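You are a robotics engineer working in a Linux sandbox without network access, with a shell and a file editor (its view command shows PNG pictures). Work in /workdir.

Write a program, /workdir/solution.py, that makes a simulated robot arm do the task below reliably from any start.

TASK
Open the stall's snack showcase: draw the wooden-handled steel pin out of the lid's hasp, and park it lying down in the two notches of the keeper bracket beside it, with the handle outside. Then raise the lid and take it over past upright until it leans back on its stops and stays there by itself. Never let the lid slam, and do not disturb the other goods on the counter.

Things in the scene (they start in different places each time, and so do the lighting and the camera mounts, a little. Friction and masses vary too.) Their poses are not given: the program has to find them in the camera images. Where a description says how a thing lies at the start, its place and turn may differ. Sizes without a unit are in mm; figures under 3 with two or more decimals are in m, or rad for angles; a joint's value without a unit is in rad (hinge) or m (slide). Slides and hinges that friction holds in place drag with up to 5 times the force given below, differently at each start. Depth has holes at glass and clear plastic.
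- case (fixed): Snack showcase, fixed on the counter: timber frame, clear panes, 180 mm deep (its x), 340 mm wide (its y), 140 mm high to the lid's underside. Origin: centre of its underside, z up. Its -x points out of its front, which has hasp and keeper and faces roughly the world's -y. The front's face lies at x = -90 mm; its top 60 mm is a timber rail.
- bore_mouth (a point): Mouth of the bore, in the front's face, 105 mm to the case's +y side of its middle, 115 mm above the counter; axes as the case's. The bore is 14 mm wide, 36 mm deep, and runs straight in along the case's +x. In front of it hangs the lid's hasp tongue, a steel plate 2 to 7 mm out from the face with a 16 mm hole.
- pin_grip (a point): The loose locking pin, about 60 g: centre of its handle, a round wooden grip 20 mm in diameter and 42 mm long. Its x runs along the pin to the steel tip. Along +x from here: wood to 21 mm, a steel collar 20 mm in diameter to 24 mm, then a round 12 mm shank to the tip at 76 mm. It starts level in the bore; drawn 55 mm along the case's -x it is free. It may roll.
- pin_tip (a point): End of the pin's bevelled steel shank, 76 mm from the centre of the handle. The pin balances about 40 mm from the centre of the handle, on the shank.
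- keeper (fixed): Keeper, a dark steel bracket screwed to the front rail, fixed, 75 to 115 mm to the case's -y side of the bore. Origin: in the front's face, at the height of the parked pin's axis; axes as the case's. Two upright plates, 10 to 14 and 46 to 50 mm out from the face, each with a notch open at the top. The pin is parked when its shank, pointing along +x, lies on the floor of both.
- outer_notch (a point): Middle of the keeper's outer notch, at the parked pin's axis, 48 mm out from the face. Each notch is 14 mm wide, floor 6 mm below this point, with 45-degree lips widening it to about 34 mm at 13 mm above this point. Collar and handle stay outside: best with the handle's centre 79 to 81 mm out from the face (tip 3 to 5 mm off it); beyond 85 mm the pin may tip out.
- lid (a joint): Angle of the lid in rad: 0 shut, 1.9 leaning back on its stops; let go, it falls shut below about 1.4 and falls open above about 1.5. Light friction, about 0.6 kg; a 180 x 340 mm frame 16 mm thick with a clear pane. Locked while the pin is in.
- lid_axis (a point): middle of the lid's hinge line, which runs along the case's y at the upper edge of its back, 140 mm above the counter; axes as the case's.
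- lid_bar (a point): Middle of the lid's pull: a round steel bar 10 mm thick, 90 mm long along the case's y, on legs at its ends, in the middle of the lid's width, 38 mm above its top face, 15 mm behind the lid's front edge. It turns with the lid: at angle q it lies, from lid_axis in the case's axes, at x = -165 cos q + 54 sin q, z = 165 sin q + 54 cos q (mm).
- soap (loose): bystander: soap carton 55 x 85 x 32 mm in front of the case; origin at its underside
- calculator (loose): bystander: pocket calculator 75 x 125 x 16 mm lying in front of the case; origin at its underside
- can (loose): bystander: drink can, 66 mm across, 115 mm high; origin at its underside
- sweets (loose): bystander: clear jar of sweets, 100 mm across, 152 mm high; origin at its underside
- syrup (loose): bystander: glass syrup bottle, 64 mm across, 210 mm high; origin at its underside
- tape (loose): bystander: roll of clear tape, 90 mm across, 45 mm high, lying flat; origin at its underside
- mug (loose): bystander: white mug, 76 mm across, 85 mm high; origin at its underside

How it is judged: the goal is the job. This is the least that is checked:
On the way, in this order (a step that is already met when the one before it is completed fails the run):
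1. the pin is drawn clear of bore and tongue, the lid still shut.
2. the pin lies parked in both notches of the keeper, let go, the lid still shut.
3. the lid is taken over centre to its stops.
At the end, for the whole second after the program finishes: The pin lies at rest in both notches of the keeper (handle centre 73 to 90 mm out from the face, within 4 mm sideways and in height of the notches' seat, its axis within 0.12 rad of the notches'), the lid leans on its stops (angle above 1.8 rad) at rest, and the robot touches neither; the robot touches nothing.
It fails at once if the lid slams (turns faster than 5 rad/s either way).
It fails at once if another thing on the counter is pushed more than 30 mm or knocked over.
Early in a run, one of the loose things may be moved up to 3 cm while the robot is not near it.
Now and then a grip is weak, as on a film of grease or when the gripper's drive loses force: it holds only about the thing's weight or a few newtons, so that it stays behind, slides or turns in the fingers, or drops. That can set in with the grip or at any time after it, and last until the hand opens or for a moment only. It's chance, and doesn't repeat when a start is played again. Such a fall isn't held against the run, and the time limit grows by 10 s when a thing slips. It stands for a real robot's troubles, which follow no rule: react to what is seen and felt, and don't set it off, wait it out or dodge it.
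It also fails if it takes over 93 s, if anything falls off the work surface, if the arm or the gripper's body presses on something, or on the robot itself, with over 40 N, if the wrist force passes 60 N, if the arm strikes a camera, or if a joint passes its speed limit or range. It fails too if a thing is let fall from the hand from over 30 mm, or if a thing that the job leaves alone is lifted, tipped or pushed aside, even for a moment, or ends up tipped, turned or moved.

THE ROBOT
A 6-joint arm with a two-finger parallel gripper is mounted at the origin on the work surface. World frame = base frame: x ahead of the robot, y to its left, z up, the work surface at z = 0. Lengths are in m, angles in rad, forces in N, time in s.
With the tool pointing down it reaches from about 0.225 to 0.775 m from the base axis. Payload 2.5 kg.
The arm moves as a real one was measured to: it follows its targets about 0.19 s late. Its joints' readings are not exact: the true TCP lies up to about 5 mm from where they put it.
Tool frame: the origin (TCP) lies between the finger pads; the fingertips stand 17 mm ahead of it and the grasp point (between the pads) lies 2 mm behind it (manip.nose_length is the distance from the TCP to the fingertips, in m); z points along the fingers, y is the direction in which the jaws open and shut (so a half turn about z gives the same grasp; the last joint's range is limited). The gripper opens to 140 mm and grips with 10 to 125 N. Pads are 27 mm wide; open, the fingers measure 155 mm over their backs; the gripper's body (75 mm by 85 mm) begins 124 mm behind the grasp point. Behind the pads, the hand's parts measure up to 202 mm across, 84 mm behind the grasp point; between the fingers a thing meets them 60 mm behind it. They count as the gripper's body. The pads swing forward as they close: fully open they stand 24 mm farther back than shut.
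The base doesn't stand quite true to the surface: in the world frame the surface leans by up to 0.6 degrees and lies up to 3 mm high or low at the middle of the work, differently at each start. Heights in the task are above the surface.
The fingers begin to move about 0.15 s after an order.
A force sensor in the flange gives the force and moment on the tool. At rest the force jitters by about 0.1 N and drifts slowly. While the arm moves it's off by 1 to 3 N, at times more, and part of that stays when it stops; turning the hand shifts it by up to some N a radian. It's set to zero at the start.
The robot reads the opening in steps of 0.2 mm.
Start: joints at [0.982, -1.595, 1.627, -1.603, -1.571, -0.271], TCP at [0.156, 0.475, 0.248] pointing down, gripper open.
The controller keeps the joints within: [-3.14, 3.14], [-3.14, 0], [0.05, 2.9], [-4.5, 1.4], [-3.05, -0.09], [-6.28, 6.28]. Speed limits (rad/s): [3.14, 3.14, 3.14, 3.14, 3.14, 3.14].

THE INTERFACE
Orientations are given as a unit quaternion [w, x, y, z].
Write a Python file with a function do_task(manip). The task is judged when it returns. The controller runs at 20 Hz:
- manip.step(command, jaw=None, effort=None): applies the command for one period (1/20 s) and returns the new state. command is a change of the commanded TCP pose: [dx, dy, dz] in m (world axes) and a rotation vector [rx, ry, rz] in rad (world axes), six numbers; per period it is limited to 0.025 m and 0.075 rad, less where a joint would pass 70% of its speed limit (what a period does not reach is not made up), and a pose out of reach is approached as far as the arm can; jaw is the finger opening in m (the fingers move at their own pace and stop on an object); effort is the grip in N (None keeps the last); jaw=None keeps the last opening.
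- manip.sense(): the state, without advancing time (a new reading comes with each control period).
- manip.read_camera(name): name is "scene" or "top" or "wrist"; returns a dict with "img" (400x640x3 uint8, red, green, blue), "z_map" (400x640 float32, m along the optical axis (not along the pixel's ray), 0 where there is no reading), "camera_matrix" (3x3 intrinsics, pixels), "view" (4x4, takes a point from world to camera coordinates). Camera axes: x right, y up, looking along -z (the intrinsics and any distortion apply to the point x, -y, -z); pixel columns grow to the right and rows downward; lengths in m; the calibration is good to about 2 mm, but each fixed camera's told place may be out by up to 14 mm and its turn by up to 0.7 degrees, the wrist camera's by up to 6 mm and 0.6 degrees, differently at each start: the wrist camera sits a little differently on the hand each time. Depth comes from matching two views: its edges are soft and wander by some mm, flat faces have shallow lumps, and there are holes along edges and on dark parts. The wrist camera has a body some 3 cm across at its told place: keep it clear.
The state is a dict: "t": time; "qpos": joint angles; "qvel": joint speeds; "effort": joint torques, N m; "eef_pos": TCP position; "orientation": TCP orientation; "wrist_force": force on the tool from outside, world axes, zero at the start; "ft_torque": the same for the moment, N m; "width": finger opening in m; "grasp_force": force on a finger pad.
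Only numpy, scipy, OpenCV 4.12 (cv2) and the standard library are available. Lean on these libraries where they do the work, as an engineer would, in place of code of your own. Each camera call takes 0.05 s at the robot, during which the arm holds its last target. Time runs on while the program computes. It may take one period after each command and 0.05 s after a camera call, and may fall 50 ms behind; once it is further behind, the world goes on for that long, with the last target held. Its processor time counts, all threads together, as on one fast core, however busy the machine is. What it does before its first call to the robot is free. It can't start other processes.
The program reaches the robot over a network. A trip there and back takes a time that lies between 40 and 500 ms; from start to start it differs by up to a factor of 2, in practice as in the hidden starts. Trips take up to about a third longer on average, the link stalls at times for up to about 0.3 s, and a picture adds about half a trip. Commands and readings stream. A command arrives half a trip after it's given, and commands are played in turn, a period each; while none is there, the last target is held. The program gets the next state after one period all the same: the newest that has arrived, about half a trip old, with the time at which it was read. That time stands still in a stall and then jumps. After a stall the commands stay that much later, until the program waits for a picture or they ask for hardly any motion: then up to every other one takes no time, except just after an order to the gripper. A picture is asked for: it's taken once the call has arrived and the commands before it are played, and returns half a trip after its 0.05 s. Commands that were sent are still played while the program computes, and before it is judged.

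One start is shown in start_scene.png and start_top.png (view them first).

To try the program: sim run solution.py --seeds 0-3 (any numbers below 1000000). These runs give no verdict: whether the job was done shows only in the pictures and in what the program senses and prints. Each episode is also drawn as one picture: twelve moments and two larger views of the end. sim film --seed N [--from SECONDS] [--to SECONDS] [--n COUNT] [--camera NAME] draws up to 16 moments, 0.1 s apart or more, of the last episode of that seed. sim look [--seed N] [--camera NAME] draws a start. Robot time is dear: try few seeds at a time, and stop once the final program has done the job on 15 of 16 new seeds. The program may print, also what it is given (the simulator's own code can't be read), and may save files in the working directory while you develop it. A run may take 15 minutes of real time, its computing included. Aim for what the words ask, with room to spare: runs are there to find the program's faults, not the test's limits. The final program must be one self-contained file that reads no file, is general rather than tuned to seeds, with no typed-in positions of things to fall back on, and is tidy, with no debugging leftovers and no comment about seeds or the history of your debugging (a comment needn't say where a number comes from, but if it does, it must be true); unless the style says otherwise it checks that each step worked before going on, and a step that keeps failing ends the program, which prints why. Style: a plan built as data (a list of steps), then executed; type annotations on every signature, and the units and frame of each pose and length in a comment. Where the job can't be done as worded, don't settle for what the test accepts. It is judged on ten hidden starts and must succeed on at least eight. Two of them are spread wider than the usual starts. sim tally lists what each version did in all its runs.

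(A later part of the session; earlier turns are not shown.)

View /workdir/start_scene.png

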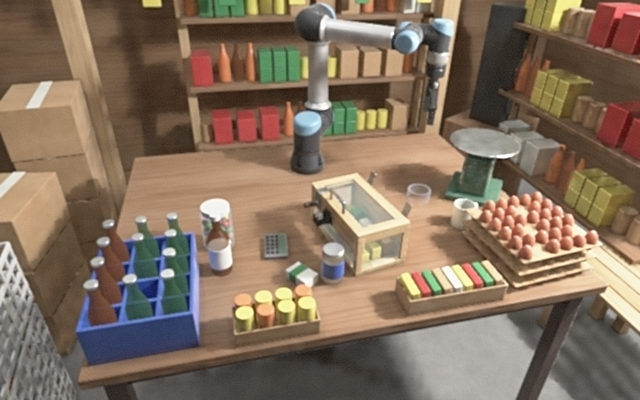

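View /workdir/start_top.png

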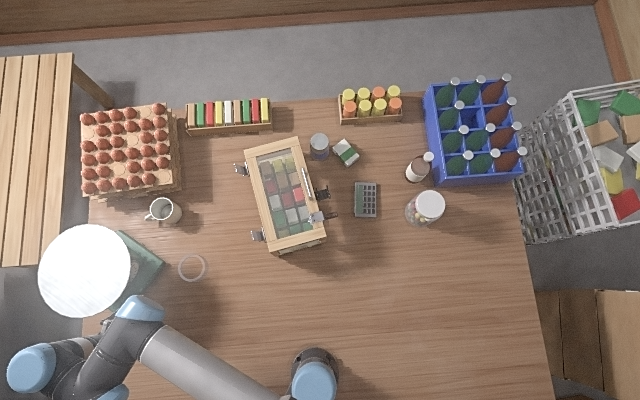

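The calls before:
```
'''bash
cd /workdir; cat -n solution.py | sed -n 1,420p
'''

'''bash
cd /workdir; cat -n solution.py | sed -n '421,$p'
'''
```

```text
     1	"""Open the snack showcase: draw the pin, park it in the keeper, lean the lid on its stops.
     2	
     3	Units: lengths in m, angles in rad, forces in N, times in s.
     4	Frames:
     5	  world  the robot's base frame.
     6	  case   centre of the case's underside, z up, -x out of its front.
     7	  tool   at the TCP, z along the fingers, y along the jaws' travel, +x towards the camera.
     8	  pin    centre of the handle, +x to the tip.
     9	A Pose takes points from its own frame to the frame named in the comment beside it.
    10	"""
    11	from collections import Counter
    12	from contextlib import suppress
    13	from itertools import product
    14	from typing import Any, Callable, NamedTuple
    15	
    16	import cv2
    17	import numpy as np
    18	from scipy import ndimage
    19	from scipy.optimize import least_squares
    20	from scipy.spatial.transform import RigidTransform as Pose
    21	from scipy.spatial.transform import Rotation
    22	
    23	Array = np.ndarray
    24	X, Y, Z = np.eye(3)
    25	
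    26	# The case (m, case frame).
    27	CASE_HALF = np.array([0.090, 0.170])      # half depth, half width
    28	PANE_HALF = np.array([0.0583, 0.1383])    # opening in the lid's frame, as the wrist camera sees it
    29	FACE_X = -0.090
    30	LID_TOP = 0.156
    31	BORE = np.array([FACE_X, 0.105, 0.115])
    32	TONGUE_X = FACE_X - 0.007                 # outer side of the hasp tongue
    33	HINGE = np.array([0.090, 0.0, 0.140])
    34	BAR_FROM_HINGE = np.array([-0.165, 0.0, 0.054])   # with the lid shut
    35	SEAT_OVER_KEEPER_FLOOR = 0.0235           # parked axis above the plate that joins the notches
    36	PARKED_X = FACE_X - 0.081                 # centre of the parked handle
    37	HOVER = 0.029                             # height over the seat at which the pin clears the notches' lips
    38	LID_STOP = 1.9                            # rad
    39	
    40	# The pin (m, pin frame).
    41	HANDLE_END, COLLAR_END, TIP = -0.021, 0.024, 0.076
    42	HANDLE_RADIUS, SHANK_RADIUS = 0.010, 0.006
    43	BAR_THICKNESS = 0.010
    44	
    45	# The robot.
    46	PERIOD = 0.05                             # s
    47	DOWN = Rotation.from_euler("x", np.pi)    # tool pointing down, its x along the outer frame's x
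    48	TRAVEL_Z = 0.245                          # TCP height that clears all goods (m, case frame)
    49	FAST, BRISK, MEDIUM, SLOW = 0.28, 0.15, 0.10, 0.03   # mean TCP speeds (m/s)
    50	TURN_RATE, LID_RATE = 0.9, 0.4            # mean turning speeds of hand and lid (rad/s)
    51	FORCE_LIMIT = 25.0                        # change of wrist force that stops a move (N)
    52	PIN_JAW, BAR_JAW, WIDE_JAW = 0.042, 0.032, 0.140     # openings: over handle, over bar, for a view (m)
    53	BAR_STANDOFF = 0.055                      # back from the bar, to look at it (m)
    54	# TCP positions to look for the pin from (m, case frame); the first shows hasp and keeper closely.
    55	VIEWPOINTS = [(-0.175, 0.055, 0.19), (-0.24, 0.08, 0.26), (-0.36, 0.08, 0.26), (-0.2, 0.24, 0.26), (-0.27, -0.08, 0.26)]
    56	PIN_EFFORT, BAR_EFFORT, LIGHT_EFFORT = 45.0, 15.0, 10.0   # N
    57	FINGERTIP, PAD_HALF = 0.017, 0.0135       # fingertips' z and pads' half width (m, tool frame)
    58	PARKABLE_PITCH = (-0.2, 0.65)             # turns of the pin in the fingers that the hand can make up for (rad)
    59	
    60	
    61	class StepFailed(Exception):
    62	    """A step did not do what it should; the message says why."""
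    63	
    64	
    65	class GripSlack(StepFailed):
    66	    """The force on the pads fell away during a move."""
    67	
    68	
    69	def require(condition: bool, reason: str) -> None:
    70	    if not condition:
    71	        raise StepFailed(reason)
    72	
    73	
    74	def pose(position: Any, rotation: Rotation = Rotation.identity()) -> Pose:
    75	    """Pose from a position (m) and a rotation, both in the outer frame."""
    76	    return Pose.from_components(np.asarray(position, float), rotation)
    77	
    78	
    79	def about(axis: Array, angle: float) -> Rotation:
    80	    return Rotation.from_rotvec(axis * angle)
    81	
    82	
    83	def unit(vectors: Array) -> Array:
    84	    return vectors / np.linalg.norm(vectors, axis=-1, keepdims=True)
    85	
    86	
    87	def within(points: Array, low: Any, high: Any) -> Array:
    88	    """Mask of the points inside a box (all in m, in one frame)."""
    89	    return np.all((points > low) & (points < high), axis=-1)
    90	
    91	
    92	def direction(yaw: Any, droop: Any) -> Array:
    93	    """Unit vectors turned by yaw from +x and sloping down by droop (rad)."""
    94	    yaw, droop = np.broadcast_arrays(yaw, droop)
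    95	    return np.stack([np.cos(yaw) * np.cos(droop), np.sin(yaw) * np.cos(droop), -np.sin(droop)], -1)
    96	
    97	
    98	def grid(*axes: Any) -> Array:
    99	    """All combinations of the given values, one to a row."""
   100	    return np.stack(np.meshgrid(*axes, indexing="ij"), -1).reshape(-1, len(axes))
   101	
   102	
   103	def thinned(points: Array, cell: float) -> Array:
   104	    """One of the points (m) from each cube of the given size (m)."""
   105	    return points[np.unique(points // cell, axis=0, return_index=True)[1]]
   106	
   107	
   108	def ease(duration: float) -> Array:
   109	    """Progress from 0 to 1 in each period of a move that starts and ends at rest."""
   110	    count = max(4, int(np.ceil(duration / PERIOD)))
   111	    return (1 - np.cos(np.linspace(0, np.pi, count + 1)[1:])) / 2
   112	
   113	
   114	def fit_plane(points: Array, noise: float) -> Array:
   115	    """Slopes along x and y, and height at the origin (m), of the plane that most points (m) lie on."""
   116	    basis = np.c_[points[:, :2], np.ones(len(points))]
   117	    return least_squares(lambda p: basis @ p - points[:, 2], [0, 0, np.median(points[:, 2])],
   118	                         loss="cauchy", f_scale=noise).x
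   119	
   120	
   121	# ---------------------------------------------------------------- cameras
   122	
   123	class Picture:
   124	    """A colour and depth picture, with the pose of the camera (world) that took it."""
   125	
   126	    def __init__(self, frame: dict[str, Array], camera: Pose) -> None:
   127	        self.rgb, self.matrix, self.camera = frame["img"], frame["camera_matrix"], camera
   128	        # Single missing readings are filled in; larger holes stay, and the border counts as unseen.
   129	        depth = np.where(frame["z_map"] > 0, frame["z_map"], cv2.medianBlur(frame["z_map"], 3))
   130	        self.holes = depth == 0
   131	        self.jump = cv2.morphologyEx(depth, cv2.MORPH_GRADIENT, np.ones((3, 3), np.uint8))   # m
   132	        self.depth = np.pad(np.where(self.holes, np.nan, depth)[1:-1, 1:-1], 1, constant_values=np.nan)   # m
   133	
   134	    def cloud(self, frame: Pose) -> Array:
   135	        """Each pixel's point (m) in `frame`, whose pose is in world; NaN where there is no reading."""
   136	        rows, cols = np.indices(self.depth.shape)
   137	        (fx, _, cx), (_, fy, cy), _ = self.matrix
   138	        local = np.stack([(cols - cx) / fx * self.depth, (cy - rows) / fy * self.depth, -self.depth], -1)
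   139	        matrix = (frame.inv() * self.camera).as_matrix()
   140	        return local @ matrix[:3, :3].T + matrix[:3, 3]
   141	
   142	    def points(self, frame: Pose, max_jump: float = 0.005) -> Array:
   143	        """The cloud's seen points as a list, without those on depth edges of over max_jump (m)."""
   144	        return self.cloud(frame)[np.isfinite(self.depth) & (self.jump < max_jump)]
   145	
   146	    def pixels(self, local: Array) -> tuple[Array, Array]:
   147	        """Rows and columns of points (m, camera frame); those out of view land on the border."""
   148	        (fx, _, cx), (_, fy, cy), _ = self.matrix
   149	        rows = np.rint(cy + fy * local[..., 1] / local[..., 2]).astype(int)
   150	        cols = np.rint(cx - fx * local[..., 0] / local[..., 2]).astype(int)
   151	        return rows.clip(0, self.depth.shape[0] - 1), cols.clip(0, self.depth.shape[1] - 1)
   152	
   153	    def hidden_by(self, local: Array) -> Array:
   154	        """How far (m) the seen surface lies in front of points (m, camera frame); NaN if unseen."""
   155	        return -local[..., 2] - self.depth[self.pixels(local)]
   156	
   157	
   158	def told_camera(frame: dict[str, Array]) -> Pose:
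   159	    """The pose (world) that a camera reports for itself."""
   160	    return Pose.from_matrix(np.linalg.inv(frame["view"]))
   161	
   162	
   163	def mount_correction(points: Array) -> Pose:
   164	    """Correction (tool frame) that puts points seen on the fully open fingers where they belong.
   165	
   166	    It fits the flat faces of the pads and links; their places were measured in wrist pictures.
   167	    """
   168	    # Each face: unit normal, a point on it, half size of the box round that point (m, tool frame).
   169	    faces = [(Y, (0, side * 0.0702, -0.042), (0.006, 0.008, 0.020)) for side in (-1, 1)]
   170	    faces += [(X, (0.011, side * 0.072, -0.106), (0.007, 0.026, 0.010)) for side in (-1, 1)]
   171	    faces += [(unit(np.array([0, 1, 0.86])), (0, -0.0555, -0.115), (0.005, 0.008, 0.008)),
   172	              (unit(np.array([0, 1, -0.49])), (0, 0.0746, -0.115), (0.005, 0.008, 0.008))]
   173	    points = points[within(points, (-0.03, -0.11, -0.14), (0.03, 0.11, 0.0))]
   174	
   175	    def correction(p: Array) -> Pose:
   176	        return pose(p[:3], about(Z, p[3]))
   177	
   178	    def errors(p: Array) -> Array:
   179	        return np.concatenate([(correction(p).apply(patch) - centre) @ normal
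   180	                               for patch, (normal, centre, _) in zip(patches, faces)])
   181	
   182	    params = np.zeros(4)
   183	    for scale in (0.002, 0.001, 0.0004):
   184	        moved = correction(params).apply(points)
   185	        patches = [points[np.all(abs(moved - centre) < half, axis=1)] for _, centre, half in faces]
   186	        require(min(map(len, patches)) > 20, "the fingers are not in the wrist picture")
   187	        fit = least_squares(errors, params, loss="cauchy", f_scale=scale)
   188	        params = fit.x
   189	    require(np.median(abs(fit.fun)) < 0.001, "the fingers in the wrist picture do not fit")
   190	    return correction(params)
   191	
   192	
   193	def rough_case_pose(picture: Picture) -> tuple[Pose, float]:
   194	    """Case pose (world) from the lid's frame in the top picture, and the match (1 is perfect)."""
   195	    cell, corner, size, reach = 0.005, np.array([0.0, -0.6]), 240, 44   # m, m (world), cells, cells
   196	    points = picture.points(Pose.identity(), np.inf)
   197	    cells = ((points[abs(points[:, 2] - LID_TOP) < 0.028, :2] - corner) // cell).astype(int)
   198	    occupied = np.zeros((size, size), np.float32)
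   199	    occupied[tuple(cells[within(cells, -1, size)].T)] = 1
   200	    offsets = grid(*[np.arange(-reach, reach + 1) * cell] * 2, [0.0])
   201	    matches = []
   202	    for yaw in np.pi / 2 + np.arange(-1.0, 1.0, 0.04):
   203	        outside = (abs(about(Z, -yaw).apply(offsets)[:, :2]) - CASE_HALF).max(1)
   204	        ring, around = abs(outside + 0.015) < 0.015, abs(outside + 0.015) < 0.030
   205	        template = np.where(ring, 1.0, -0.7 * around) / ring.sum()
   206	        template = template.reshape(2 * reach + 1, -1).astype(np.float32)
   207	        _, score, _, (col, row) = cv2.minMaxLoc(cv2.matchTemplate(occupied, template, cv2.TM_CCORR))
   208	        matches.append((score, yaw, *(corner + (np.array([row, col]) + reach + 0.5) * cell)))
   209	    score, yaw, x, y = max(matches)
   210	    return pose((x, y, 0), about(Z, yaw)), score
   211	
   212	
   213	def fine_case_pose(picture: Picture, guess: Pose) -> Pose:
   214	    """Case pose (world) from the shut lid's top face and the rim of its pane, seen from the wrist."""
   215	    points = picture.points(guess)
   216	    top = points[within(points, (-0.11, -0.19, LID_TOP - 0.014), (0.11, 0.19, LID_TOP + 0.014))][::8]
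   217	    require(len(top) > 500, "the lid is not in the wrist picture")
   218	    slope_x, slope_y, height = fit_plane(top, 0.0005)
   219	    levelled = guess * pose((0, 0, height), Rotation.from_rotvec((slope_y, -slope_x, 0))) * pose(-LID_TOP * Z)
   220	
   221	    holes = ndimage.binary_opening(picture.holes, np.ones((7, 7)))
   222	    rim = picture.cloud(levelled)[ndimage.binary_dilation(holes)]
   223	    rim = rim[within(rim, (-0.09, -0.17, LID_TOP - 0.014), (0.09, 0.17, LID_TOP + 0.002))]
   224	    require(len(rim) > 250, "the lid's pane is not in the wrist picture")
   225	
   226	    def shift(p: Array) -> Pose:
   227	        return pose((p[0], p[1], 0), about(Z, p[2]))
   228	
   229	    def errors(p: Array) -> Array:
   230	        return (abs(shift(p).inv().apply(rim)[:, :2]) - PANE_HALF).max(1)
   231	
   232	    start = least_squares(errors, np.zeros(3), loss="soft_l1", f_scale=0.001).x
   233	    fit = least_squares(errors, start, loss="cauchy", f_scale=0.0005)
   234	    require(np.median(abs(fit.fun)) < 0.001, "the pane in the wrist picture does not fit the lid")
   235	    return levelled * shift(fit.x)
   236	
   237	
   238	def keeper_seat(picture: Picture, case: Pose) -> Array:
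   239	    """Centre of the parked handle (m, case frame), from the plate that joins the keeper's notches."""
   240	    points = picture.points(case, 0.006)
   241	    plate = points[within(points, (FACE_X - 0.042, BORE[1] - 0.140, 0.06), (FACE_X - 0.018, BORE[1] - 0.050, 0.12))]
   242	    require(len(plate) > 100, "the keeper is not in the wrist picture")
   243	    height = np.median(plate[:, 2])
   244	    left, right = np.percentile(plate[abs(plate[:, 2] - height) < 0.002, 1], [2, 98])
   245	    require(0.020 < right - left < 0.036, "the keeper in the wrist picture has the wrong width")
   246	    return np.array([PARKED_X, (left + right) / 2, height + SEAT_OVER_KEEPER_FLOOR])
   247	
   248	
   249	def lid_angle(picture: Picture, case: Pose, tool: Pose) -> float:
   250	    """The lid's angle (rad), from where its bar is seen ahead of the fingers; both poses in world."""
   251	    def angle_of(offsets: Array) -> Array:
   252	        return np.arctan2(offsets[..., 2], -offsets[..., 0]) - np.arctan2(BAR_FROM_HINGE[2], -BAR_FROM_HINGE[0])
   253	
   254	    points = picture.points(case)
   255	    points = points[~on_hand((tool.inv() * case).apply(points)) & (abs(points[:, 1]) < 0.035)] - HINGE
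   256	    on_circle = abs(np.hypot(points[:, 0], points[:, 2]) - np.linalg.norm(BAR_FROM_HINGE)) < 0.012
   257	    points = points[on_circle & (abs(angle_of(points) - LID_STOP / 2) < LID_STOP / 2 + 0.12)]
   258	    require(len(points) > 30, "the lid's bar is not in the wrist picture")
   259	    # The lid's own edge lies on the same circle as the bar, but always at a smaller angle.
   260	    surface = np.median(points[angle_of(points) > np.percentile(angle_of(points), 95) - 0.1], 0)
   261	    to_camera = unit(((case.inv() * picture.camera).translation - HINGE - surface) * (X + Z))
   262	    return float(angle_of(surface - 0.85 * BAR_THICKNESS / 2 * to_camera))
   263	
   264	
   265	def free_spot(picture: Picture, case: Pose, near: Array) -> Array:
   266	    """A patch of bare counter in front of the case, from the top picture (m, case frame)."""
   267	    cell, corner, size = 0.01, np.array([-0.7, -0.5]), 110   # m, m (case frame), cells
   268	    points = picture.points(case, np.inf)
   269	    points = points[within(points[:, :2], corner, corner + cell * size)]
   270	    slope_x, slope_y, height = fit_plane(points[abs(points[:, 2]) < 0.04][::20], 0.002)
   271	    raised = abs(points[:, 2] - points[:, :2] @ (slope_x, slope_y) - height) > 0.009
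   272	    cells = ((points[:, :2] - corner) // cell).astype(int)
   273	    bare = np.zeros((size, size), bool)
   274	    bare[tuple(cells[~raised].T)] = True
   275	    bare[tuple(cells[raised].T)] = False
   276	    bare = ndimage.median_filter(bare, 3)
   277	    spots = corner + (np.argwhere(ndimage.distance_transform_edt(bare) * cell > 0.105) + 0.5) * cell
   278	    spots = np.c_[spots, np.zeros(len(spots))]
   279	    reach = np.linalg.norm(case.apply(spots)[:, :2], axis=1)
   280	    spots = spots[(spots[:, 0] < FACE_X - 0.06) & (reach > 0.32) & (reach < 0.68)]
   281	    require(len(spots) > 0, "there is no bare patch of counter to lay the pin on")
   282	    return spots[np.argmin(np.linalg.norm(spots - near, axis=1))]
   283	
   284	
   285	# ---------------------------------------------------------------- the pin in a picture
   286	
   287	class Pin(NamedTuple):
   288	    """Centre of the handle (m) and unit vector to the tip, in the frame named where it is used."""
   289	    centre: Array
   290	    axis: Array
   291	
   292	    @property
   293	    def tip(self) -> Array:
   294	        return self.centre + TIP * self.axis
   295	
   296	    @property
   297	    def droop(self) -> float:
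   298	        return float(-np.arcsin(self.axis[2]))
   299	
   300	    def distance(self, points: Array) -> Array:
   301	        """Distance (m) of points from the pin's centre line."""
   302	        along = np.clip((points - self.centre) @ self.axis, HANDLE_END, TIP)
   303	        return np.linalg.norm(points - self.centre - along[:, None] * self.axis, axis=1)
   304	
   305	    def moved(self, by: Pose) -> "Pin":
   306	        return Pin(by.apply(self.centre), by.rotation.apply(self.axis))
   307	
   308	
   309	def pin_radius(along: Array) -> Array:
   310	    return np.where(along < COLLAR_END, HANDLE_RADIUS, SHANK_RADIUS)
   311	
   312	
   313	def pin_scores(picture: Picture, frame: Pose, centres: Array, axes: Array) -> Array:
   314	    """How well each candidate pin (m, in `frame`, whose pose is in world) explains the depth picture.
   315	
   316	    The score, at most 1, counts a surface seen along the pin's back with free room beside
   317	    it and past its ends, less the stretches where the camera sees through it.
   318	    """
   319	    to_camera = picture.camera.inv() * frame
   320	    centre, axis = to_camera.apply(centres)[:, None], to_camera.rotation.apply(axes)[:, None]
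   321	    side = unit(np.cross(axis, centre))
   322	    back = np.cross(axis, side)
   323	    along = np.r_[-0.018:0.022:0.0075, 0.028:0.074:0.0075][:, None]
   324	    spine, radius = centre + along * axis, pin_radius(along)
   325	    error = picture.hidden_by(spine + radius * back)
   326	    match = np.nan_to_num(np.exp(-(error / 0.004) ** 2))
   327	    free = sum(picture.hidden_by(spine + sign * (radius + 0.004) * side) < -0.001 for sign in (-1, 1))
   328	    ends = picture.hidden_by(centre + np.array([[HANDLE_END - 0.004], [TIP + 0.004]]) * axis) < -0.001
   329	    return ((match * (1 + free) / 3 - (error < -0.008)).sum(1) + ends.sum(1)) / (len(along) + 2)
   330	
   331	
   332	def best_pin(picture: Picture, frame: Pose, centres: Array, axes: Array) -> tuple[Pin, float]:
   333	    """The candidate with the highest of the pin_scores, and that score."""
   334	    scores = pin_scores(picture, frame, centres, axes)
   335	    best = np.argmax(scores)
   336	    return Pin(centres[best], axes[best]), float(scores[best])
   337	
   338	
   339	def refine_pin(points: Array, guess: Pin) -> Pin:
   340	    """Fit the pin's two cylinders to points (m, in the guess's frame).
   341	
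   342	    Lengthwise it is placed by the step at the collar or, if that is hidden, by the handle's end.
   343	    """
   344	    def cylindrical(pin: Pin, cloud: Array) -> tuple[Array, Array]:
   345	        offsets = cloud - pin.centre
   346	        return offsets @ pin.axis, np.linalg.norm(np.cross(offsets, pin.axis), axis=1)
   347	
   348	    def nudged(p: Array) -> Pin:
   349	        return Pin(guess.centre + p[:2] @ across, unit(guess.axis + p[2:] @ across))
   350	
   351	    def errors(p: Array) -> Array:
   352	        along, radius = cylindrical(nudged(p), near)
   353	        return np.r_[radius - pin_radius(along), 0.005 * p[2:]]
   354	
   355	    points = points[guess.distance(points) < 0.02]
   356	    across = np.linalg.svd(guess.axis[None])[2][1:]
   357	    params = np.zeros(4)
   358	    for band in (0.004, 0.002):
   359	        along, radius = cylindrical(nudged(params), points)
   360	        near = points[(abs(radius - pin_radius(along)) < band) & (along > HANDLE_END + 0.003)
   361	                      & (along < TIP - 0.006) & (abs(along - COLLAR_END) > 0.006)]
   362	        require(len(near) > 25, "too little of the pin is in the wrist picture")
   363	        params = least_squares(errors, params, loss="soft_l1", f_scale=0.0005).x
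   364	
   365	    pin = nudged(params)
   366	    back = unit(np.cross(np.cross(pin.axis, near.mean(0) - pin.centre), pin.axis))
   367	    offsets = points - pin.centre
   368	    on_back = (abs(offsets @ np.cross(pin.axis, back)) < 0.004) & (offsets @ back > 0)
   369	    along, radius = cylindrical(pin, points[on_back])
   370	    thick = np.sort(along[(abs(radius - HANDLE_RADIUS) < 0.002) & (along < COLLAR_END + 0.012)])
   371	    thin = np.sort(along[(abs(radius - SHANK_RADIUS) < 0.002) & (along > COLLAR_END - 0.012)])
   372	    slide = 0.0
   373	    if min(len(thick), len(thin)) > 10 and abs(thin[2] - thick[-3]) < 0.006:
   374	        slide = (thin[2] + thick[-3]) / 2 - COLLAR_END
   375	    elif len(thick) > 10:
   376	        slide = thick[2] - 0.003 - HANDLE_END   # the last 3 mm are lost in the depth edge
   377	    return Pin(pin.centre + slide * pin.axis, pin.axis)
   378	
   379	
   380	def outside_case(points: Array) -> Array:
   381	    """Mask of the points (m, case frame) that are not on the case's body or its hasp."""
   382	    return ~(np.all(abs(points[..., :2]) < CASE_HALF + 0.003, axis=-1)
   383	             | within(points, (TONGUE_X - 0.002, BORE[1] - 0.02, 0.09), (0, BORE[1] + 0.02, 0.17)))
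   384	
   385	
   386	def on_hand(points: Array) -> Array:
   387	    """Mask of the points (m, tool frame) that may belong to the hand itself."""
   388	    return within(points, (-0.05, -0.12, -0.3), (0.05, 0.12, FINGERTIP + 0.01))
   389	
   390	
   391	def pin_in_hasp(picture: Picture, case: Pose) -> Pin | None:
   392	    """The pin (case frame) if it is in the bore, also when partly drawn and sagging."""
   393	    out, aside, droop = grid(np.arange(0.028, 0.082, 0.002), [-0.002, 0, 0.002], np.arange(-0.3, 0.01, 0.06)).T
   394	    axes = direction(0, droop)
   395	    guess, score = best_pin(picture, case, BORE - 0.001 * Z + aside[:, None] * Y - out[:, None] * axes, axes)
   396	    if score < 0.3:
   397	        return None
   398	    points = picture.points(case, 0.007)
   399	    centre = refine_pin(points[outside_case(points)], guess).centre
   400	    sag = BORE[2] - 0.001 - centre[2]
   401	    return Pin(centre, direction(0, -np.arctan2(sag, FACE_X - centre[0]) if sag > 0.002 else 0))
   402	
   403	
   404	def pin_in_keeper(picture: Picture, case: Pose, seat: Array) -> Pin | None:
   405	    """The pin (case frame) if it lies along the keeper's notches, near its seat (m)."""
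   406	    centres = seat + grid(np.arange(-0.02, 0.011, 0.002), [-0.002, 0, 0.002], [-0.002, 0, 0.002])
   407	    guess, score = best_pin(picture, case, centres, np.tile(X, (len(centres), 1)))
   408	    points = picture.points(case, 0.007)
   409	    return refine_pin(points[outside_case(points)], guess) if score > 0.55 else None
   410	
   411	
   412	def steel_on_wood(picture: Picture, case: Pose, pin: Pin) -> bool:
   413	    """Whether a candidate (case frame) is greyer along its shank than along its handle."""
   414	    def blueness(start: float, end: float) -> float:
   415	        line = pin.centre + np.outer(np.linspace(start, end, 9), pin.axis)
   416	        colours = picture.rgb[picture.pixels((picture.camera.inv() * case).apply(line))]
   417	        return float(np.median(colours[:, 2] / (colours[:, 0] + 1.0)))
   418	
   419	    return blueness(COLLAR_END + 0.006, TIP - 0.01) > blueness(-0.013, 0.013) + 0.1
   420
```

```text
   421	
   422	def pin_anywhere(picture: Picture, case: Pose, tool: Pose, near: Array, reach: float) -> Pin | None:
   423	    """The pin within `reach` of `near` (m, case frame): every brown ridge is tried as its handle.
   424	
   425	    The poses of case and TCP are in world.
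   426	    """
   427	    cloud = picture.cloud(case)
   428	    height = np.nan_to_num(cloud[..., 2]).astype(np.float32)
   429	    ridge = cv2.morphologyEx(height, cv2.MORPH_TOPHAT, np.ones((35, 35), np.uint8))
   430	    red, green, blue = np.moveaxis(cv2.blur(picture.rgb, (3, 3)).astype(float), -1, 0)
   431	    brown = (green < 0.8 * red) & (green > 0.5 * red) & (blue < green)
   432	    seeds = cloud[brown & (ridge > 0.005) & (picture.jump < 0.005) & (height > 0.012) & (height < 0.15)]
   433	    seeds = seeds[outside_case(seeds) & (np.linalg.norm(seeds - near, axis=1) < reach)
   434	                  & ~on_hand((tool.inv() * case).apply(seeds))]
   435	    if len(seeds) == 0:
   436	        return None
   437	    seeds = thinned(seeds, 0.005)
   438	    seeds = seeds[::1 + len(seeds) // 200] - HANDLE_RADIUS * Z
   439	    axes = direction(*grid(np.arange(0, 2 * np.pi, 0.1), [-0.6, -0.4, -0.15, 0.08, 0.3, 0.55, 0.8]).T)
   440	    rough = [best_pin(picture, case, np.tile(seed, (len(axes), 1)), axes) for seed in seeds]
   441	    rough = [(pin, score) for pin, score in rough if steel_on_wood(picture, case, pin)]
   442	
   443	    nudges = grid(*[(-1, 0, 1)] * 5)
   444	    found = []
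   445	    for pin, score in sorted(rough, key=lambda entry: -entry[1])[:6]:
   446	        for size in (0.004, 0.003, 0.002, 0.001):
   447	            across = np.linalg.svd(pin.axis[None])[2][1:]
   448	            pin, score = best_pin(picture, case, pin.centre + size * nudges[:, :3],
   449	                                  unit(pin.axis + 20 * size * nudges[:, 3:] @ across))
   450	        if score > 0.5 and steel_on_wood(picture, case, pin):
   451	            found.append((pin, score))
   452	    if not found:
   453	        return None
   454	    pin, _ = max(found, key=lambda entry: entry[1])
   455	    points = picture.points(case, 0.007)
   456	    points = points[outside_case(points) & (points[:, 2] > 0.005)]
   457	    return refine_pin(points, refine_pin(points, pin))
   458	
   459	
   460	# ---------------------------------------------------------------- choosing grasps
   461	
   462	def hand_clearance(points: Array, jaw: float) -> float:
   463	    """Sideways room (m) between points (m, tool frame) and the hand, coming in along z with this opening."""
   464	    points = points[points[:, 2] < FINGERTIP + 0.002]
   465	    back = -points[:, 2]
   466	    half_x = np.interp(back, [0.045, 0.05, 0.11, 0.12], [PAD_HALF, 0.02, 0.02, 0.042])
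   467	    half_x += np.where((back > 0.185) & (points[:, 0] > 0), 0.06, 0)   # the camera
   468	    half_y = np.interp(back, [0.045, 0.06, 0.12], [jaw / 2 + 0.0075, jaw / 2 + 0.032, 0.068])
   469	    return float(np.maximum(abs(points[:, 0]) - half_x, abs(points[:, 1]) - half_y).min(initial=np.inf))
   470	
   471	
   472	def obstacles_round(pin: Pin, seen: Array) -> Array:
   473	    """The points seen, and the case's walls, that a hand reaching for the pin might meet (m, case frame)."""
   474	    walls = grid(np.linspace(-1, 1, 37), np.linspace(-1, 1, 69), np.linspace(0, LID_TOP, 27))
   475	    walls = walls[abs(walls[:, :2]).max(1) == 1] * np.r_[CASE_HALF, 1]
   476	    points = np.r_[seen[pin.distance(seen) > HANDLE_RADIUS + 0.005], walls]
   477	    offsets = points - pin.centre
   478	    points = points[(offsets[:, 2] > -0.03)
   479	                    & (np.linalg.norm(offsets[:, :2], axis=1) < 0.045 + 1.8 * offsets[:, 2].clip(0))]
   480	    close = np.linalg.norm(points - pin.centre, axis=1) < 0.05
   481	    return np.r_[thinned(points[close], 0.002), thinned(points[~close], 0.006)]
   482	
   483	
   484	def choose_grasp(pin: Pin, seen: Array) -> tuple[Pose, float]:
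   485	    """TCP pose and opening (m) for a loose pin that keep clear of the points seen (m); all in the case frame."""
   486	    obstacles = obstacles_round(pin, seen)
   487	    heading = about(Z, np.arctan2(pin.axis[1], pin.axis[0]))
   488	    options = []
   489	    # lean: of the hand towards the tip; roll: about the pin; along: the pads' place on the
   490	    # handle; beyond: how far the fingertips' leading corner reaches past the pin's axis.
   491	    for lean, roll, along, beyond in product((0, -0.25, -0.5, 0.25, 0.5, 0.75), (0, -0.2, 0.2, -0.4, 0.4),
   492	                                             (0.002, -0.007, 0.011), (0.017, 0.007, 0.004)):
   493	        pitch = pin.droop - lean
   494	        if abs(pitch) > 1.0:
   495	            continue
   496	        span = beyond / max(abs(np.sin(pitch)), beyond / (2 * PAD_HALF))   # of the pad's width, on the pin
   497	        contact = np.array([np.sign(pitch) * (span / 2 - PAD_HALF), 0,
   498	                            FINGERTIP - beyond / np.cos(pitch) + span / 2 * np.tan(abs(pitch))])
   499	        rotation = about(pin.axis, roll) * heading * about(Y, lean) * DOWN
   500	        grasp = pose(pin.centre + along * pin.axis, rotation) * pose(-contact)
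   501	        local = grasp.inv().apply(obstacles)
   502	        awkward = (abs(pitch) + 2 * abs(roll) + 30 * abs(along - 0.002) + 0.01 / beyond
   503	                   + 1.5 * (not PARKABLE_PITCH[0] < pitch < PARKABLE_PITCH[1]))
   504	        for jaw in (0.036, 0.028):
   505	            room = min(hand_clearance(local, jaw), jaw / 2 - HANDLE_RADIUS, 0.006)
   506	            options.append(((room > 0.001, 1000 * room - awkward), grasp, jaw))
   507	    (fits, _), grasp, jaw = max(options, key=lambda option: option[0])
   508	    require(fits, "the pin lies where the fingers cannot reach it without pushing something")
   509	    return grasp, jaw
   510	
   511	
   512	def backed_off(grasp: Pose) -> Pose:
   513	    """A TCP pose (case frame) drawn back along the fingers, at least to the height of the lid."""
   514	    return grasp * pose(-max(0.06, (LID_TOP - grasp.translation[2]) / -grasp.rotation.apply(Z)[2]) * Z)
   515	
   516	
   517	def elbow_angle(tool: Pose) -> float:
   518	    """The elbow's bend (rad, 0 when stretched or out of reach) at a TCP pose (world).
   519	
   520	    The lengths (m) are a UR5e's with this gripper; they reproduce the robot's own readings.
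   521	    """
   522	    shoulder_z, upper_arm, forearm, wrist_aside, wrist_link, wrist_to_tcp = 0.1625, 0.425, 0.3922, 0.1333, 0.0997, 0.3264
   523	    wrist = tool.apply(-wrist_to_tcp * Z)
   524	    base = about(Z, np.arctan2(wrist[1], wrist[0]) - np.arcsin(min(1, wrist_aside / np.hypot(*wrist[:2]))))
   525	    end = base.inv().apply(wrist - wrist_link * unit(np.cross(tool.rotation.apply(Z), base.apply(Y))))
   526	    span = np.hypot(end[0], end[2] - shoulder_z)
   527	    return float(np.arccos(np.clip((span ** 2 - upper_arm ** 2 - forearm ** 2) / (2 * upper_arm * forearm), -1, 1)))
   528	
   529	
   530	class BarHold(NamedTuple):
   531	    """How the hand leans (rad) on the lid's bar.
   532	
   533	    It leans to the front on the shut lid and a little to the back on the open one, so that
   534	    the jaws lie across the bar's path and the lid's weight rests on a finger.
   535	    """
   536	    shut: float       # about the case's y
   537	    open: float
   538	    sideways: float   # towards the case's +y, which brings the wrist nearer the robot's base
   539	
   540	    def at(self, angle: float, back: float = 0.0) -> Pose:
   541	        """The TCP pose (case frame) at a lid angle (rad), drawn back along the fingers by `back` (m)."""
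   542	        lean = np.interp(angle, [0, LID_STOP], [self.shut, self.open])
   543	        rotation = about(Y, lean) * about(X, -self.sideways) * about(Z, -np.pi / 2) * DOWN
   544	        depth = 0.004 - 0.005 * self.sideways
   545	        return pose(HINGE + about(Y, angle).apply(BAR_FROM_HINGE), rotation) * pose((depth - back) * Z)
   546	
   547	
   548	def choose_bar_hold(case: Pose) -> BarHold:
   549	    """The first hold, in order of preference, that keeps the elbow well bent; else the one that bends it most."""
   550	    def least_bend(hold: BarHold) -> float:
   551	        stations = [(0, BAR_STANDOFF), (0.6, 0), (1.2, 0), (LID_STOP, 0), (LID_STOP, BAR_STANDOFF)]
   552	        return min(0.7, *(elbow_angle(case * hold.at(*station)) for station in stations))
   553	
   554	    return max((BarHold(shut, opened, sideways) for (shut, opened), sideways
   555	                in product([(-0.9, 0.15), (-0.75, 0.0), (-0.6, -0.1)], (0.0, 0.2, 0.4, 0.6))), key=least_bend)
   556	
   557	
   558	# ---------------------------------------------------------------- the robot
   559	
   560	class Robot:
   561	    """Smooth, force-guarded TCP moves and calibrated wrist pictures. Poses are in world."""
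   562	
   563	    def __init__(self, manip: Any) -> None:
   564	        self.manip = manip
   565	        self.state: dict[str, Any] = manip.sense()
   566	        self.target = self.measured                      # the commanded TCP pose
   567	        self.jaw: float = self.state["width"]            # the ordered opening (m)
   568	        self.told_mount = self.mount = Pose.identity()   # wrist camera (tool frame): as told, corrected
   569	
   570	    @property
   571	    def measured(self) -> Pose:
   572	        return pose(self.state["eef_pos"], Rotation.from_quat(self.state["orientation"], scalar_first=True))
   573	
   574	    @property
   575	    def force(self) -> Array:
   576	        return np.array(self.state["wrist_force"])
   577	
   578	    @property
   579	    def gripping(self) -> bool:
   580	        """Whether the fingers, ordered shut, press on something, however weakly."""
   581	        return self.jaw == 0 and self.state["width"] > 0.003 and self.state["grasp_force"] > 0.05
   582	
   583	    def holds(self, thickness: float) -> bool:
   584	        """Whether the fingers are shut on something of this thickness (m); the pads give a little."""
   585	        return -0.005 < self.state["width"] - thickness < 0.003
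   586	
   587	    def command(self, goal: Pose, jaw: float | None = None, effort: float | None = None) -> None:
   588	        """Send one period's command."""
   589	        turn = (goal.rotation * self.target.rotation.inv()).as_rotvec()
   590	        self.state = self.manip.step(np.r_[goal.translation - self.target.translation, turn], jaw=jaw, effort=effort)
   591	        self.target, self.jaw = goal, self.jaw if jaw is None else jaw
   592	
   593	    def settle(self) -> None:
   594	        """Wait until the arm has come to rest at its target."""
   595	        for _ in range(round(2.5 / PERIOD)):
   596	            self.command(self.target)
   597	            error = self.target.inv() * self.measured
   598	            allowed = 0.001 + np.linalg.norm(self.force) / 5000   # the arm gives under load (m)
   599	            if (np.linalg.norm(error.translation) < allowed and error.rotation.magnitude() < 5 * allowed
   600	                    and abs(self.state["qvel"]).max() < 0.01):
   601	                return
   602	        self.target = self.measured   # the controller does not make up for commands it has cut short
   603	        require(np.linalg.norm(error.translation) < 0.004, "the arm did not reach its target")
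   604	
   605	    def move(self, goal: Pose, speed: float, jaw: float | None = None, mind_grip: bool = False) -> None:
   606	        """Move in a straight line at a mean speed (m/s).
   607	
   608	        On an unexpected force it goes back to where that set in, and fails. With mind_grip
   609	        it also stops when a firm grip goes slack.
   610	        """
   611	        start, force, grip = self.target, self.force, self.state["grasp_force"]
   612	        shift = goal.translation - start.translation
   613	        turn = (goal.rotation * start.rotation.inv()).as_rotvec()
   614	        if abs(self.state["qpos"][5] + turn @ start.rotation.apply(Z)) > 5.9:   # the last joint's range
   615	            turn -= 2 * np.pi * unit(turn)
   616	        free = self.measured
   617	        for share in ease(max(np.linalg.norm(shift) / speed, np.linalg.norm(turn) / TURN_RATE, 0.3)):
   618	            self.command(pose(start.translation + share * shift, Rotation.from_rotvec(share * turn) * start.rotation), jaw)
   619	            load = np.linalg.norm(self.force - force)
   620	            if load < FORCE_LIMIT / 3:
   621	                free = self.measured
   622	            elif load > FORCE_LIMIT:
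   623	                self.retreat(free)
   624	                raise StepFailed(f"the hand met a force of {load:.0f} N")
   625	            if mind_grip and grip > PIN_EFFORT / 2 and self.state["grasp_force"] < PIN_EFFORT / 4:
   626	                raise GripSlack("the grip went slack")
   627	
   628	    def retreat(self, goal: Pose) -> None:
   629	        """Bring the target back to a nearby pose quickly."""
   630	        way = self.target.inv() * goal
   631	        count = int(max(np.linalg.norm(way.translation) / 0.015, way.rotation.magnitude() / 0.05)) + 1
   632	        for _ in range(count):
   633	            self.command(self.target * pose(way.translation / count, way.rotation ** (1 / count)))
   634	
   635	    def set_jaw(self, opening: float, effort: float | None = None) -> None:
   636	        """Order an opening (m) and wait until the fingers have reached it or stopped on something."""
   637	        widths = {self.state["t"]: self.state["width"]}   # by time of reading: the link may stall
   638	        self.command(self.target, opening, effort)
   639	        for _ in range(round(2.5 / PERIOD)):
   640	            self.command(self.target)
   641	            widths[self.state["t"]] = self.state["width"]
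   642	            history = list(widths.values())
   643	            if abs(history[-1] - opening) < 0.002 or (history[0] - history[-1] > 0.002 and len(history) > 5
   644	                                                      and np.ptp(history[-5:]) < 0.0005):
   645	                return
   646	
   647	    def ease_grip(self) -> None:
   648	        """Grip lightly, so that what is held gives way when it meets something."""
   649	        self.command(self.target, 0.0, LIGHT_EFFORT)
   650	
   651	    def look(self) -> tuple[Picture, Pose]:
   652	        """A wrist picture taken at rest, and the TCP pose at that moment."""
   653	        self.settle()
   654	        frame = self.manip.read_camera("wrist")
   655	        self.state = self.manip.sense()
   656	        tool = told_camera(frame) * self.told_mount.inv()
   657	        return Picture(frame, tool * self.mount), tool
   658	
   659	
   660	# ---------------------------------------------------------------- the job
   661	
   662	class Job:
   663	    """The steps of the task and what they have found out. Poses are in the case frame unless noted."""
< truncated lines 244-353 >
...ool
   774	        if score < 0.25:   # the fingers hide only a pin that hangs straight down
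   775	            self.held = Pin(np.zeros(3), to_case.rotation.inv().apply(-Z))
   776	        elif self.held_pitch < 1.0:
   777	            points = picture.points(tool, 0.007)
   778	            self.held = refine_pin(points[(abs(points[:, 1]) < 0.008) & outside_case(to_case.apply(points))], self.held)
   779	        self.pin = self.held.moved(to_case)
   780	
   781	    @property
   782	    def held_pitch(self) -> float:
   783	        """How far the pin has turned in the fingers, its tip away from the palm (rad)."""
   784	        return float(np.arctan2(self.held.axis[2], self.held.axis[0]))
   785	
   786	    def level_at(self, centre: Array) -> Pose:
   787	        """The TCP pose that holds the pin level along +x, its handle at `centre` (m)."""
   788	        rotation = DOWN * about(Y, np.clip(self.held_pitch, *PARKABLE_PITCH))
   789	        return pose(centre - rotation.apply(self.held.centre * (X + Z)), rotation)
   790	
   791	    def take_pin(self) -> None:
   792	        if self.in_hasp(self.pin):
   793	            self.draw_pin()
   794	        else:
   795	            self.lift_pin()
   796	
   797	    def draw_pin(self) -> None:
   798	        """Pull the pin out along its own axis, and further if it has slid in the fingers."""
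   799	        axis = self.pin.axis
   800	        self.shift(0.0007 * Z, SLOW)   # off the bore's floor
   801	        for _ in range(2):
   802	            goal = pose((TONGUE_X - 0.015 - self.pin.tip[0]) * axis) * self.tool
   803	            try:
   804	                self.go(goal, 1.3 * SLOW, mind_grip=True)
   805	            except GripSlack:
   806	                if self.held.moved(self.tool).tip[0] > FACE_X + 0.003:
   807	                    raise
   808	                self.go(goal, SLOW)
   809	            self.see_held_pin()
   810	            if not self.in_hasp(self.pin) or self.held.centre[0] > 0.02:
   811	                return
   812	
   813	    def lift_pin(self) -> None:
   814	        """Lift a loose pin and bring it in front of the keeper."""
   815	        try:
   816	            self.go(self.grasp * pose(-0.04 * Z), 0.5 * MEDIUM, mind_grip=True)
   817	        except GripSlack:
   818	            self.robot.ease_grip()
   819	            self.go(self.grasp * pose(-0.002 * Z), SLOW)
   820	            raise
   821	        self.see_held_pin()
   822	        if np.linalg.norm(self.pin.centre - self.seat) > 0.06 or self.pin.axis[0] < 0.7:
   823	            line = np.linspace(self.pin.centre + HANDLE_END * self.pin.axis, self.pin.tip, 11)
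   824	            overhung = line[within(line, (FACE_X - 0.065, self.seat[1] - 0.04, 0), (FACE_X, BORE[1] + 0.03, 0.09))]
   825	            if len(overhung):   # out from under keeper and hasp
   826	                self.shift((FACE_X - 0.065 - overhung[:, 0].max()) * X, MEDIUM)
   827	            self.travel(self.level_at(self.seat + (-0.025, 0, 0.075)))
   828	            self.see_held_pin()
   829	
   830	    def check_pin_free(self) -> None:
   831	        require(not self.in_hasp(self.pin), "the pin stayed behind in the hasp")
   832	
   833	    def over_notches(self) -> bool:
   834	        """Whether the pin was last seen about level between the notches' lips."""
   835	        return bool(within(self.pin.centre - self.seat, (-0.012, -0.004, -0.005), (0.004, 0.004, 0.018))
   836	                    and abs(self.pin.droop) < 0.3)
   837	
   838	    def carry_pin(self) -> None:
   839	        """Bring the pin between the notches' lips, leaning the hand if the pin has turned in it."""
   840	        for _ in range(3):
   841	            require(PARKABLE_PITCH[0] < self.held_pitch < PARKABLE_PITCH[1] and self.held.centre[0] > -0.011,
   842	                    "the pin has moved too far in the fingers")
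   843	            rise = self.seat[2] + HOVER - min(self.pin.centre[2], self.pin.tip[2])
   844	            with suppress(GripSlack):
   845	                if rise > 0:
   846	                    self.shift(rise * Z, 0.7 * MEDIUM, mind_grip=True)
   847	                self.go(self.level_at(self.seat + (-0.002, 0, HOVER)), MEDIUM, mind_grip=True)
   848	                if abs(self.pin.droop) < 0.12:   # else first see whether it has stayed level
   849	                    self.go(self.level_at(self.seat + (-0.001, 0, 0.011)), SLOW, mind_grip=True)
   850	            self.see_held_pin()
   851	            if self.over_notches():
   852	                return
   853	
   854	    def check_over_notches(self) -> None:
   855	        require(self.over_notches(), "the pin is not over the notches")
   856	
   857	    def seated(self) -> bool:
   858	        """Whether the pin was last seen lying on the floor of both notches."""
   859	        return bool(within(self.pin.centre - self.seat, (-0.003, -0.003, -0.004), (0.005, 0.003, 0.002))
   860	                    and self.pin.axis[0] > np.cos(0.07))
   861	
   862	    def seat_pin(self) -> None:
   863	        """Lower the pin onto the notches' floors, which level it if it droops."""
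   864	        for _ in range(3):
   865	            self.shift(self.seat - self.pin.centre, 0.5 * SLOW)
   866	            self.see_held_pin()
   867	            if self.seated() or not self.over_notches():
   868	                return
   869	
   870	    def check_seated(self) -> None:
   871	        require(self.seated(), "the pin does not lie in the notches")
   872	
   873	    def let_go(self) -> None:
   874	        self.robot.set_jaw(self.jaw)
   875	        self.go(backed_off(self.tool), MEDIUM)
   876	
   877	    def check_parked(self) -> None:
   878	        picture, _ = self.robot.look()
   879	        pin = pin_in_keeper(picture, self.case, self.seat)
   880	        require(pin is not None, "the pin is not in the keeper")
   881	        self.pin = pin
   882	        require(self.seated(), "the pin does not lie properly in the keeper")
   883	
   884	    def put_pin_down(self) -> None:
   885	        """Free the hand for a new grip without letting the pin fall: back into the bore, or onto the counter."""
   886	        self.robot.settle()
   887	        if self.robot.gripping and np.linalg.norm((self.tool.inv() * self.grasp).translation) > 0.004:
   888	            self.see_held_pin()
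   889	            self.robot.ease_grip()
   890	            if not (self.in_hasp(self.pin) and self.push_pin_back()):
   891	                self.lay_pin_on_counter()
   892	        self.let_go()
   893	
   894	    def push_pin_back(self) -> bool:
   895	        """Push the pin back into the bore. If it does not go in far enough to stay, pull it clear."""
   896	        self.shift(max(0, FACE_X + 0.032 - self.pin.tip[0]) * self.pin.axis, SLOW)
   897	        self.see_held_pin()
   898	        if self.pin.tip[0] > FACE_X + 0.008:
   899	            return True
   900	        self.shift((TONGUE_X - 0.015 - self.pin.tip[0]) * X, SLOW)
   901	        self.see_held_pin()
   902	        return False
   903	
   904	    def lay_pin_on_counter(self) -> None:
   905	        """Lay the pin on a bare patch; one that droops is stood on its tip and swung down about it."""
   906	        release_z, tip_z = 0.028, 0.006   # heights of the TCP and of the pin's tip on letting go (m)
   907	        spot = free_spot(self.overview, self.case, self.tool.translation)
   908	        rise = self.seat[2] + HOVER - min(self.pin.centre[2], self.pin.tip[2])
   909	        self.shift(max(0, rise) * Z - 0.01 * X, MEDIUM)
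   910	        rotation = DOWN * about(Y, np.clip(self.held_pitch, -0.4, 0))
   911	        spot = spot + (0.045 - rotation.apply(self.held.tip)[0]) * X
   912	        self.go(pose(spot + self.tool.translation[2] * Z, rotation), BRISK)
   913	        self.go(pose(spot + 0.125 * Z, rotation), BRISK)
   914	        self.see_held_pin()
   915	
   916	        arm = self.tool.translation - self.pin.tip
   917	        if arm[2] < release_z - tip_z:
   918	            handle_z = (self.pin.centre + HANDLE_END * self.pin.axis)[2] - HANDLE_RADIUS
   919	            self.shift(-min(self.tool.translation[2] - release_z, handle_z - 0.003) * Z, 0.6 * MEDIUM)
   920	        else:
   921	            pivot, length = np.r_[self.pin.tip[:2], tip_z], np.linalg.norm(arm)
   922	            steep, flat = np.arctan2(arm[2], -arm[0]), np.arcsin((release_z - tip_z) / length)
   923	            self.go(pose(pivot + arm, rotation), 0.6 * MEDIUM)
   924	            for share in ease(1.5 * (steep - flat)):
   925	                position = pivot - length * direction(0, steep + share * (flat - steep))
   926	                self.robot.command(self.case * pose(position, rotation))
   927	        self.robot.settle()
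   928	
   929	    # -- the lid
   930	
   931	    def see_lid(self) -> None:
   932	        picture, tool = self.robot.look()
   933	        self.lid = lid_angle(picture, self.case, tool)
   934	
   935	    def grip_bar(self) -> None:
   936	        self.travel(self.bar_hold.at(self.lid, BAR_STANDOFF), BAR_JAW)
   937	        self.see_lid()
   938	        self.lid += 0.008   # so that the fingers lift the lid as they shut, not press it down
   939	        self.go(self.bar_hold.at(self.lid, BAR_STANDOFF), MEDIUM)
   940	        self.go(self.bar_hold.at(self.lid), 0.6 * MEDIUM)
   941	        self.robot.settle()
   942	        self.robot.set_jaw(0.0, BAR_EFFORT)
   943	
   944	    def check_bar_grip(self) -> None:
   945	        require(self.robot.holds(BAR_THICKNESS), "the fingers did not shut on the bar")
   946	        require(self.robot.state["grasp_force"] > BAR_EFFORT / 3, "the grip on the bar is slack")
   947	
   948	    def swing(self, end: float, watch: Callable[[], None] = lambda: None) -> None:
   949	        """Turn the lid to an angle (rad), calling `watch` in every period."""
   950	        start = self.lid
   951	        for share in ease(abs(end - start) / LID_RATE):
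   952	            self.lid = start + share * (end - start)
   953	            self.robot.command(self.case * self.bar_hold.at(self.lid))
   954	            watch()
   955	        self.robot.settle()
   956	
   957	    def raise_lid(self) -> None:
   958	        """Take the lid over to just short of its stops."""
   959	        def watch() -> None:
   960	            require(self.robot.state["width"] > BAR_THICKNESS / 3, "the bar has slipped out of the fingers")
   961	            require(np.linalg.norm(self.robot.force - force) < 35, "the lid does not turn freely")
   962	            if self.lid < 0.7:   # higher up it is safer to go on: the lid gets lighter
   963	                self.check_bar_grip()
   964	
   965	        force = self.robot.force
   966	        self.swing(LID_STOP - 0.04, watch)
   967	
   968	    def release_lid(self) -> None:
   969	        """Open slowly while going on to the stops, so that the lid sinks onto them on a finger."""
   970	        start, width = self.lid, self.robot.state["width"]
   971	        for share in ease(1.0):
   972	            self.lid = start + share * (LID_STOP - start)
   973	            self.robot.command(self.case * self.bar_hold.at(self.lid), width + share * (BAR_JAW - width))
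   974	        self.robot.set_jaw(BAR_JAW)
   975	        self.go(self.bar_hold.at(self.lid, BAR_STANDOFF), 0.7 * MEDIUM)
   976	
   977	    def check_lid_open(self) -> None:
   978	        self.see_lid()
   979	        require(self.lid > LID_STOP - 0.07, "the lid does not lean on its stops")
   980	
   981	    def put_lid_down(self) -> None:
   982	        """Free the hand for a new grip, having brought the lid to where it stays: shut or on its stops."""
   983	        falls_open = self.lid > 1.6
   984	        if self.robot.gripping and falls_open:
   985	            self.swing(LID_STOP - 0.04)
   986	            self.release_lid()
   987	        else:
   988	            if self.robot.gripping:
   989	                self.swing(min(self.lid, 0.0))
   990	            self.robot.set_jaw(BAR_JAW)
   991	            self.go(self.bar_hold.at(self.lid, BAR_STANDOFF), MEDIUM)
   992	        self.lid = LID_STOP if falls_open else 0.0
   993	
   994	
   995	# ---------------------------------------------------------------- the plan
   996	
   997	class Step(NamedTuple):
   998	    name: str
   999	    actions: tuple[Callable[[Job], None], ...]     # what to do, then the check; each may raise StepFailed
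  1000	    recover: Callable[[Job], None] | None = None   # frees the hand after a failure
  1001	    resume: str | None = None                      # the step to go on from after a failure; None: this one
  1002	
  1003	
  1004	PLAN = [
  1005	    Step("find the case", (Job.find_case,)),
  1006	    Step("calibrate the wrist camera", (Job.calibrate_wrist_camera,)),
  1007	    Step("measure case and keeper", (Job.measure_case,)),
  1008	    Step("find the pin", (Job.find_pin,)),
  1009	    Step("grip the pin", (Job.grip_pin, Job.check_pin_grip), Job.let_go, "find the pin"),
  1010	    Step("take the pin", (Job.take_pin, Job.check_pin_free), Job.put_pin_down, "find the pin"),
  1011	    Step("carry the pin", (Job.carry_pin, Job.check_over_notches), Job.put_pin_down, "find the pin"),
  1012	    Step("seat the pin", (Job.seat_pin, Job.check_seated), Job.put_pin_down, "find the pin"),
  1013	    Step("let go of the pin", (Job.let_go, Job.check_parked), None, "find the pin"),
  1014	    Step("grip the bar", (Job.grip_bar, Job.check_bar_grip), Job.put_lid_down),
  1015	    Step("raise the lid", (Job.raise_lid,), Job.put_lid_down, "grip the bar"),
  1016	    Step("let go of the lid", (Job.release_lid, Job.check_lid_open), Job.put_lid_down, "grip the bar"),
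  1017	]
  1018	MAX_FAILURES = 4   # of any one step
  1019	
  1020	
  1021	def do_task(manip: Any) -> None:
  1022	    job = Job(manip)
  1023	    names = [step.name for step in PLAN]
  1024	    failures: Counter[str] = Counter()
  1025	    index, recover = 0, None
  1026	    while index < len(PLAN):
  1027	        step = PLAN[index]
  1028	        try:
  1029	            if recover:
  1030	                recover(job)
  1031	                index, recover = names.index(step.resume or step.name), None
  1032	                continue
  1033	            for action in step.actions:
  1034	                action(job)
  1035	            print(f"{job.robot.state['t']:5.1f} s  done: {step.name}")
  1036	            index += 1
  1037	        except StepFailed as reason:
  1038	            failures[step.name] += 1
  1039	            print(f"{job.robot.state['t']:5.1f} s  failed: {step.name}: {reason}")
  1040	            if failures[step.name] >= MAX_FAILURES:
  1041	                print(f"Giving up: '{step.name}' has failed {MAX_FAILURES} times.")
  1042	                return
  1043	            recover = step.recover
  1044	            if not recover:
  1045	                index = names.index(step.resume or step.name)
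  1046	    print("The pin is parked and the lid leans on its stops.")
```

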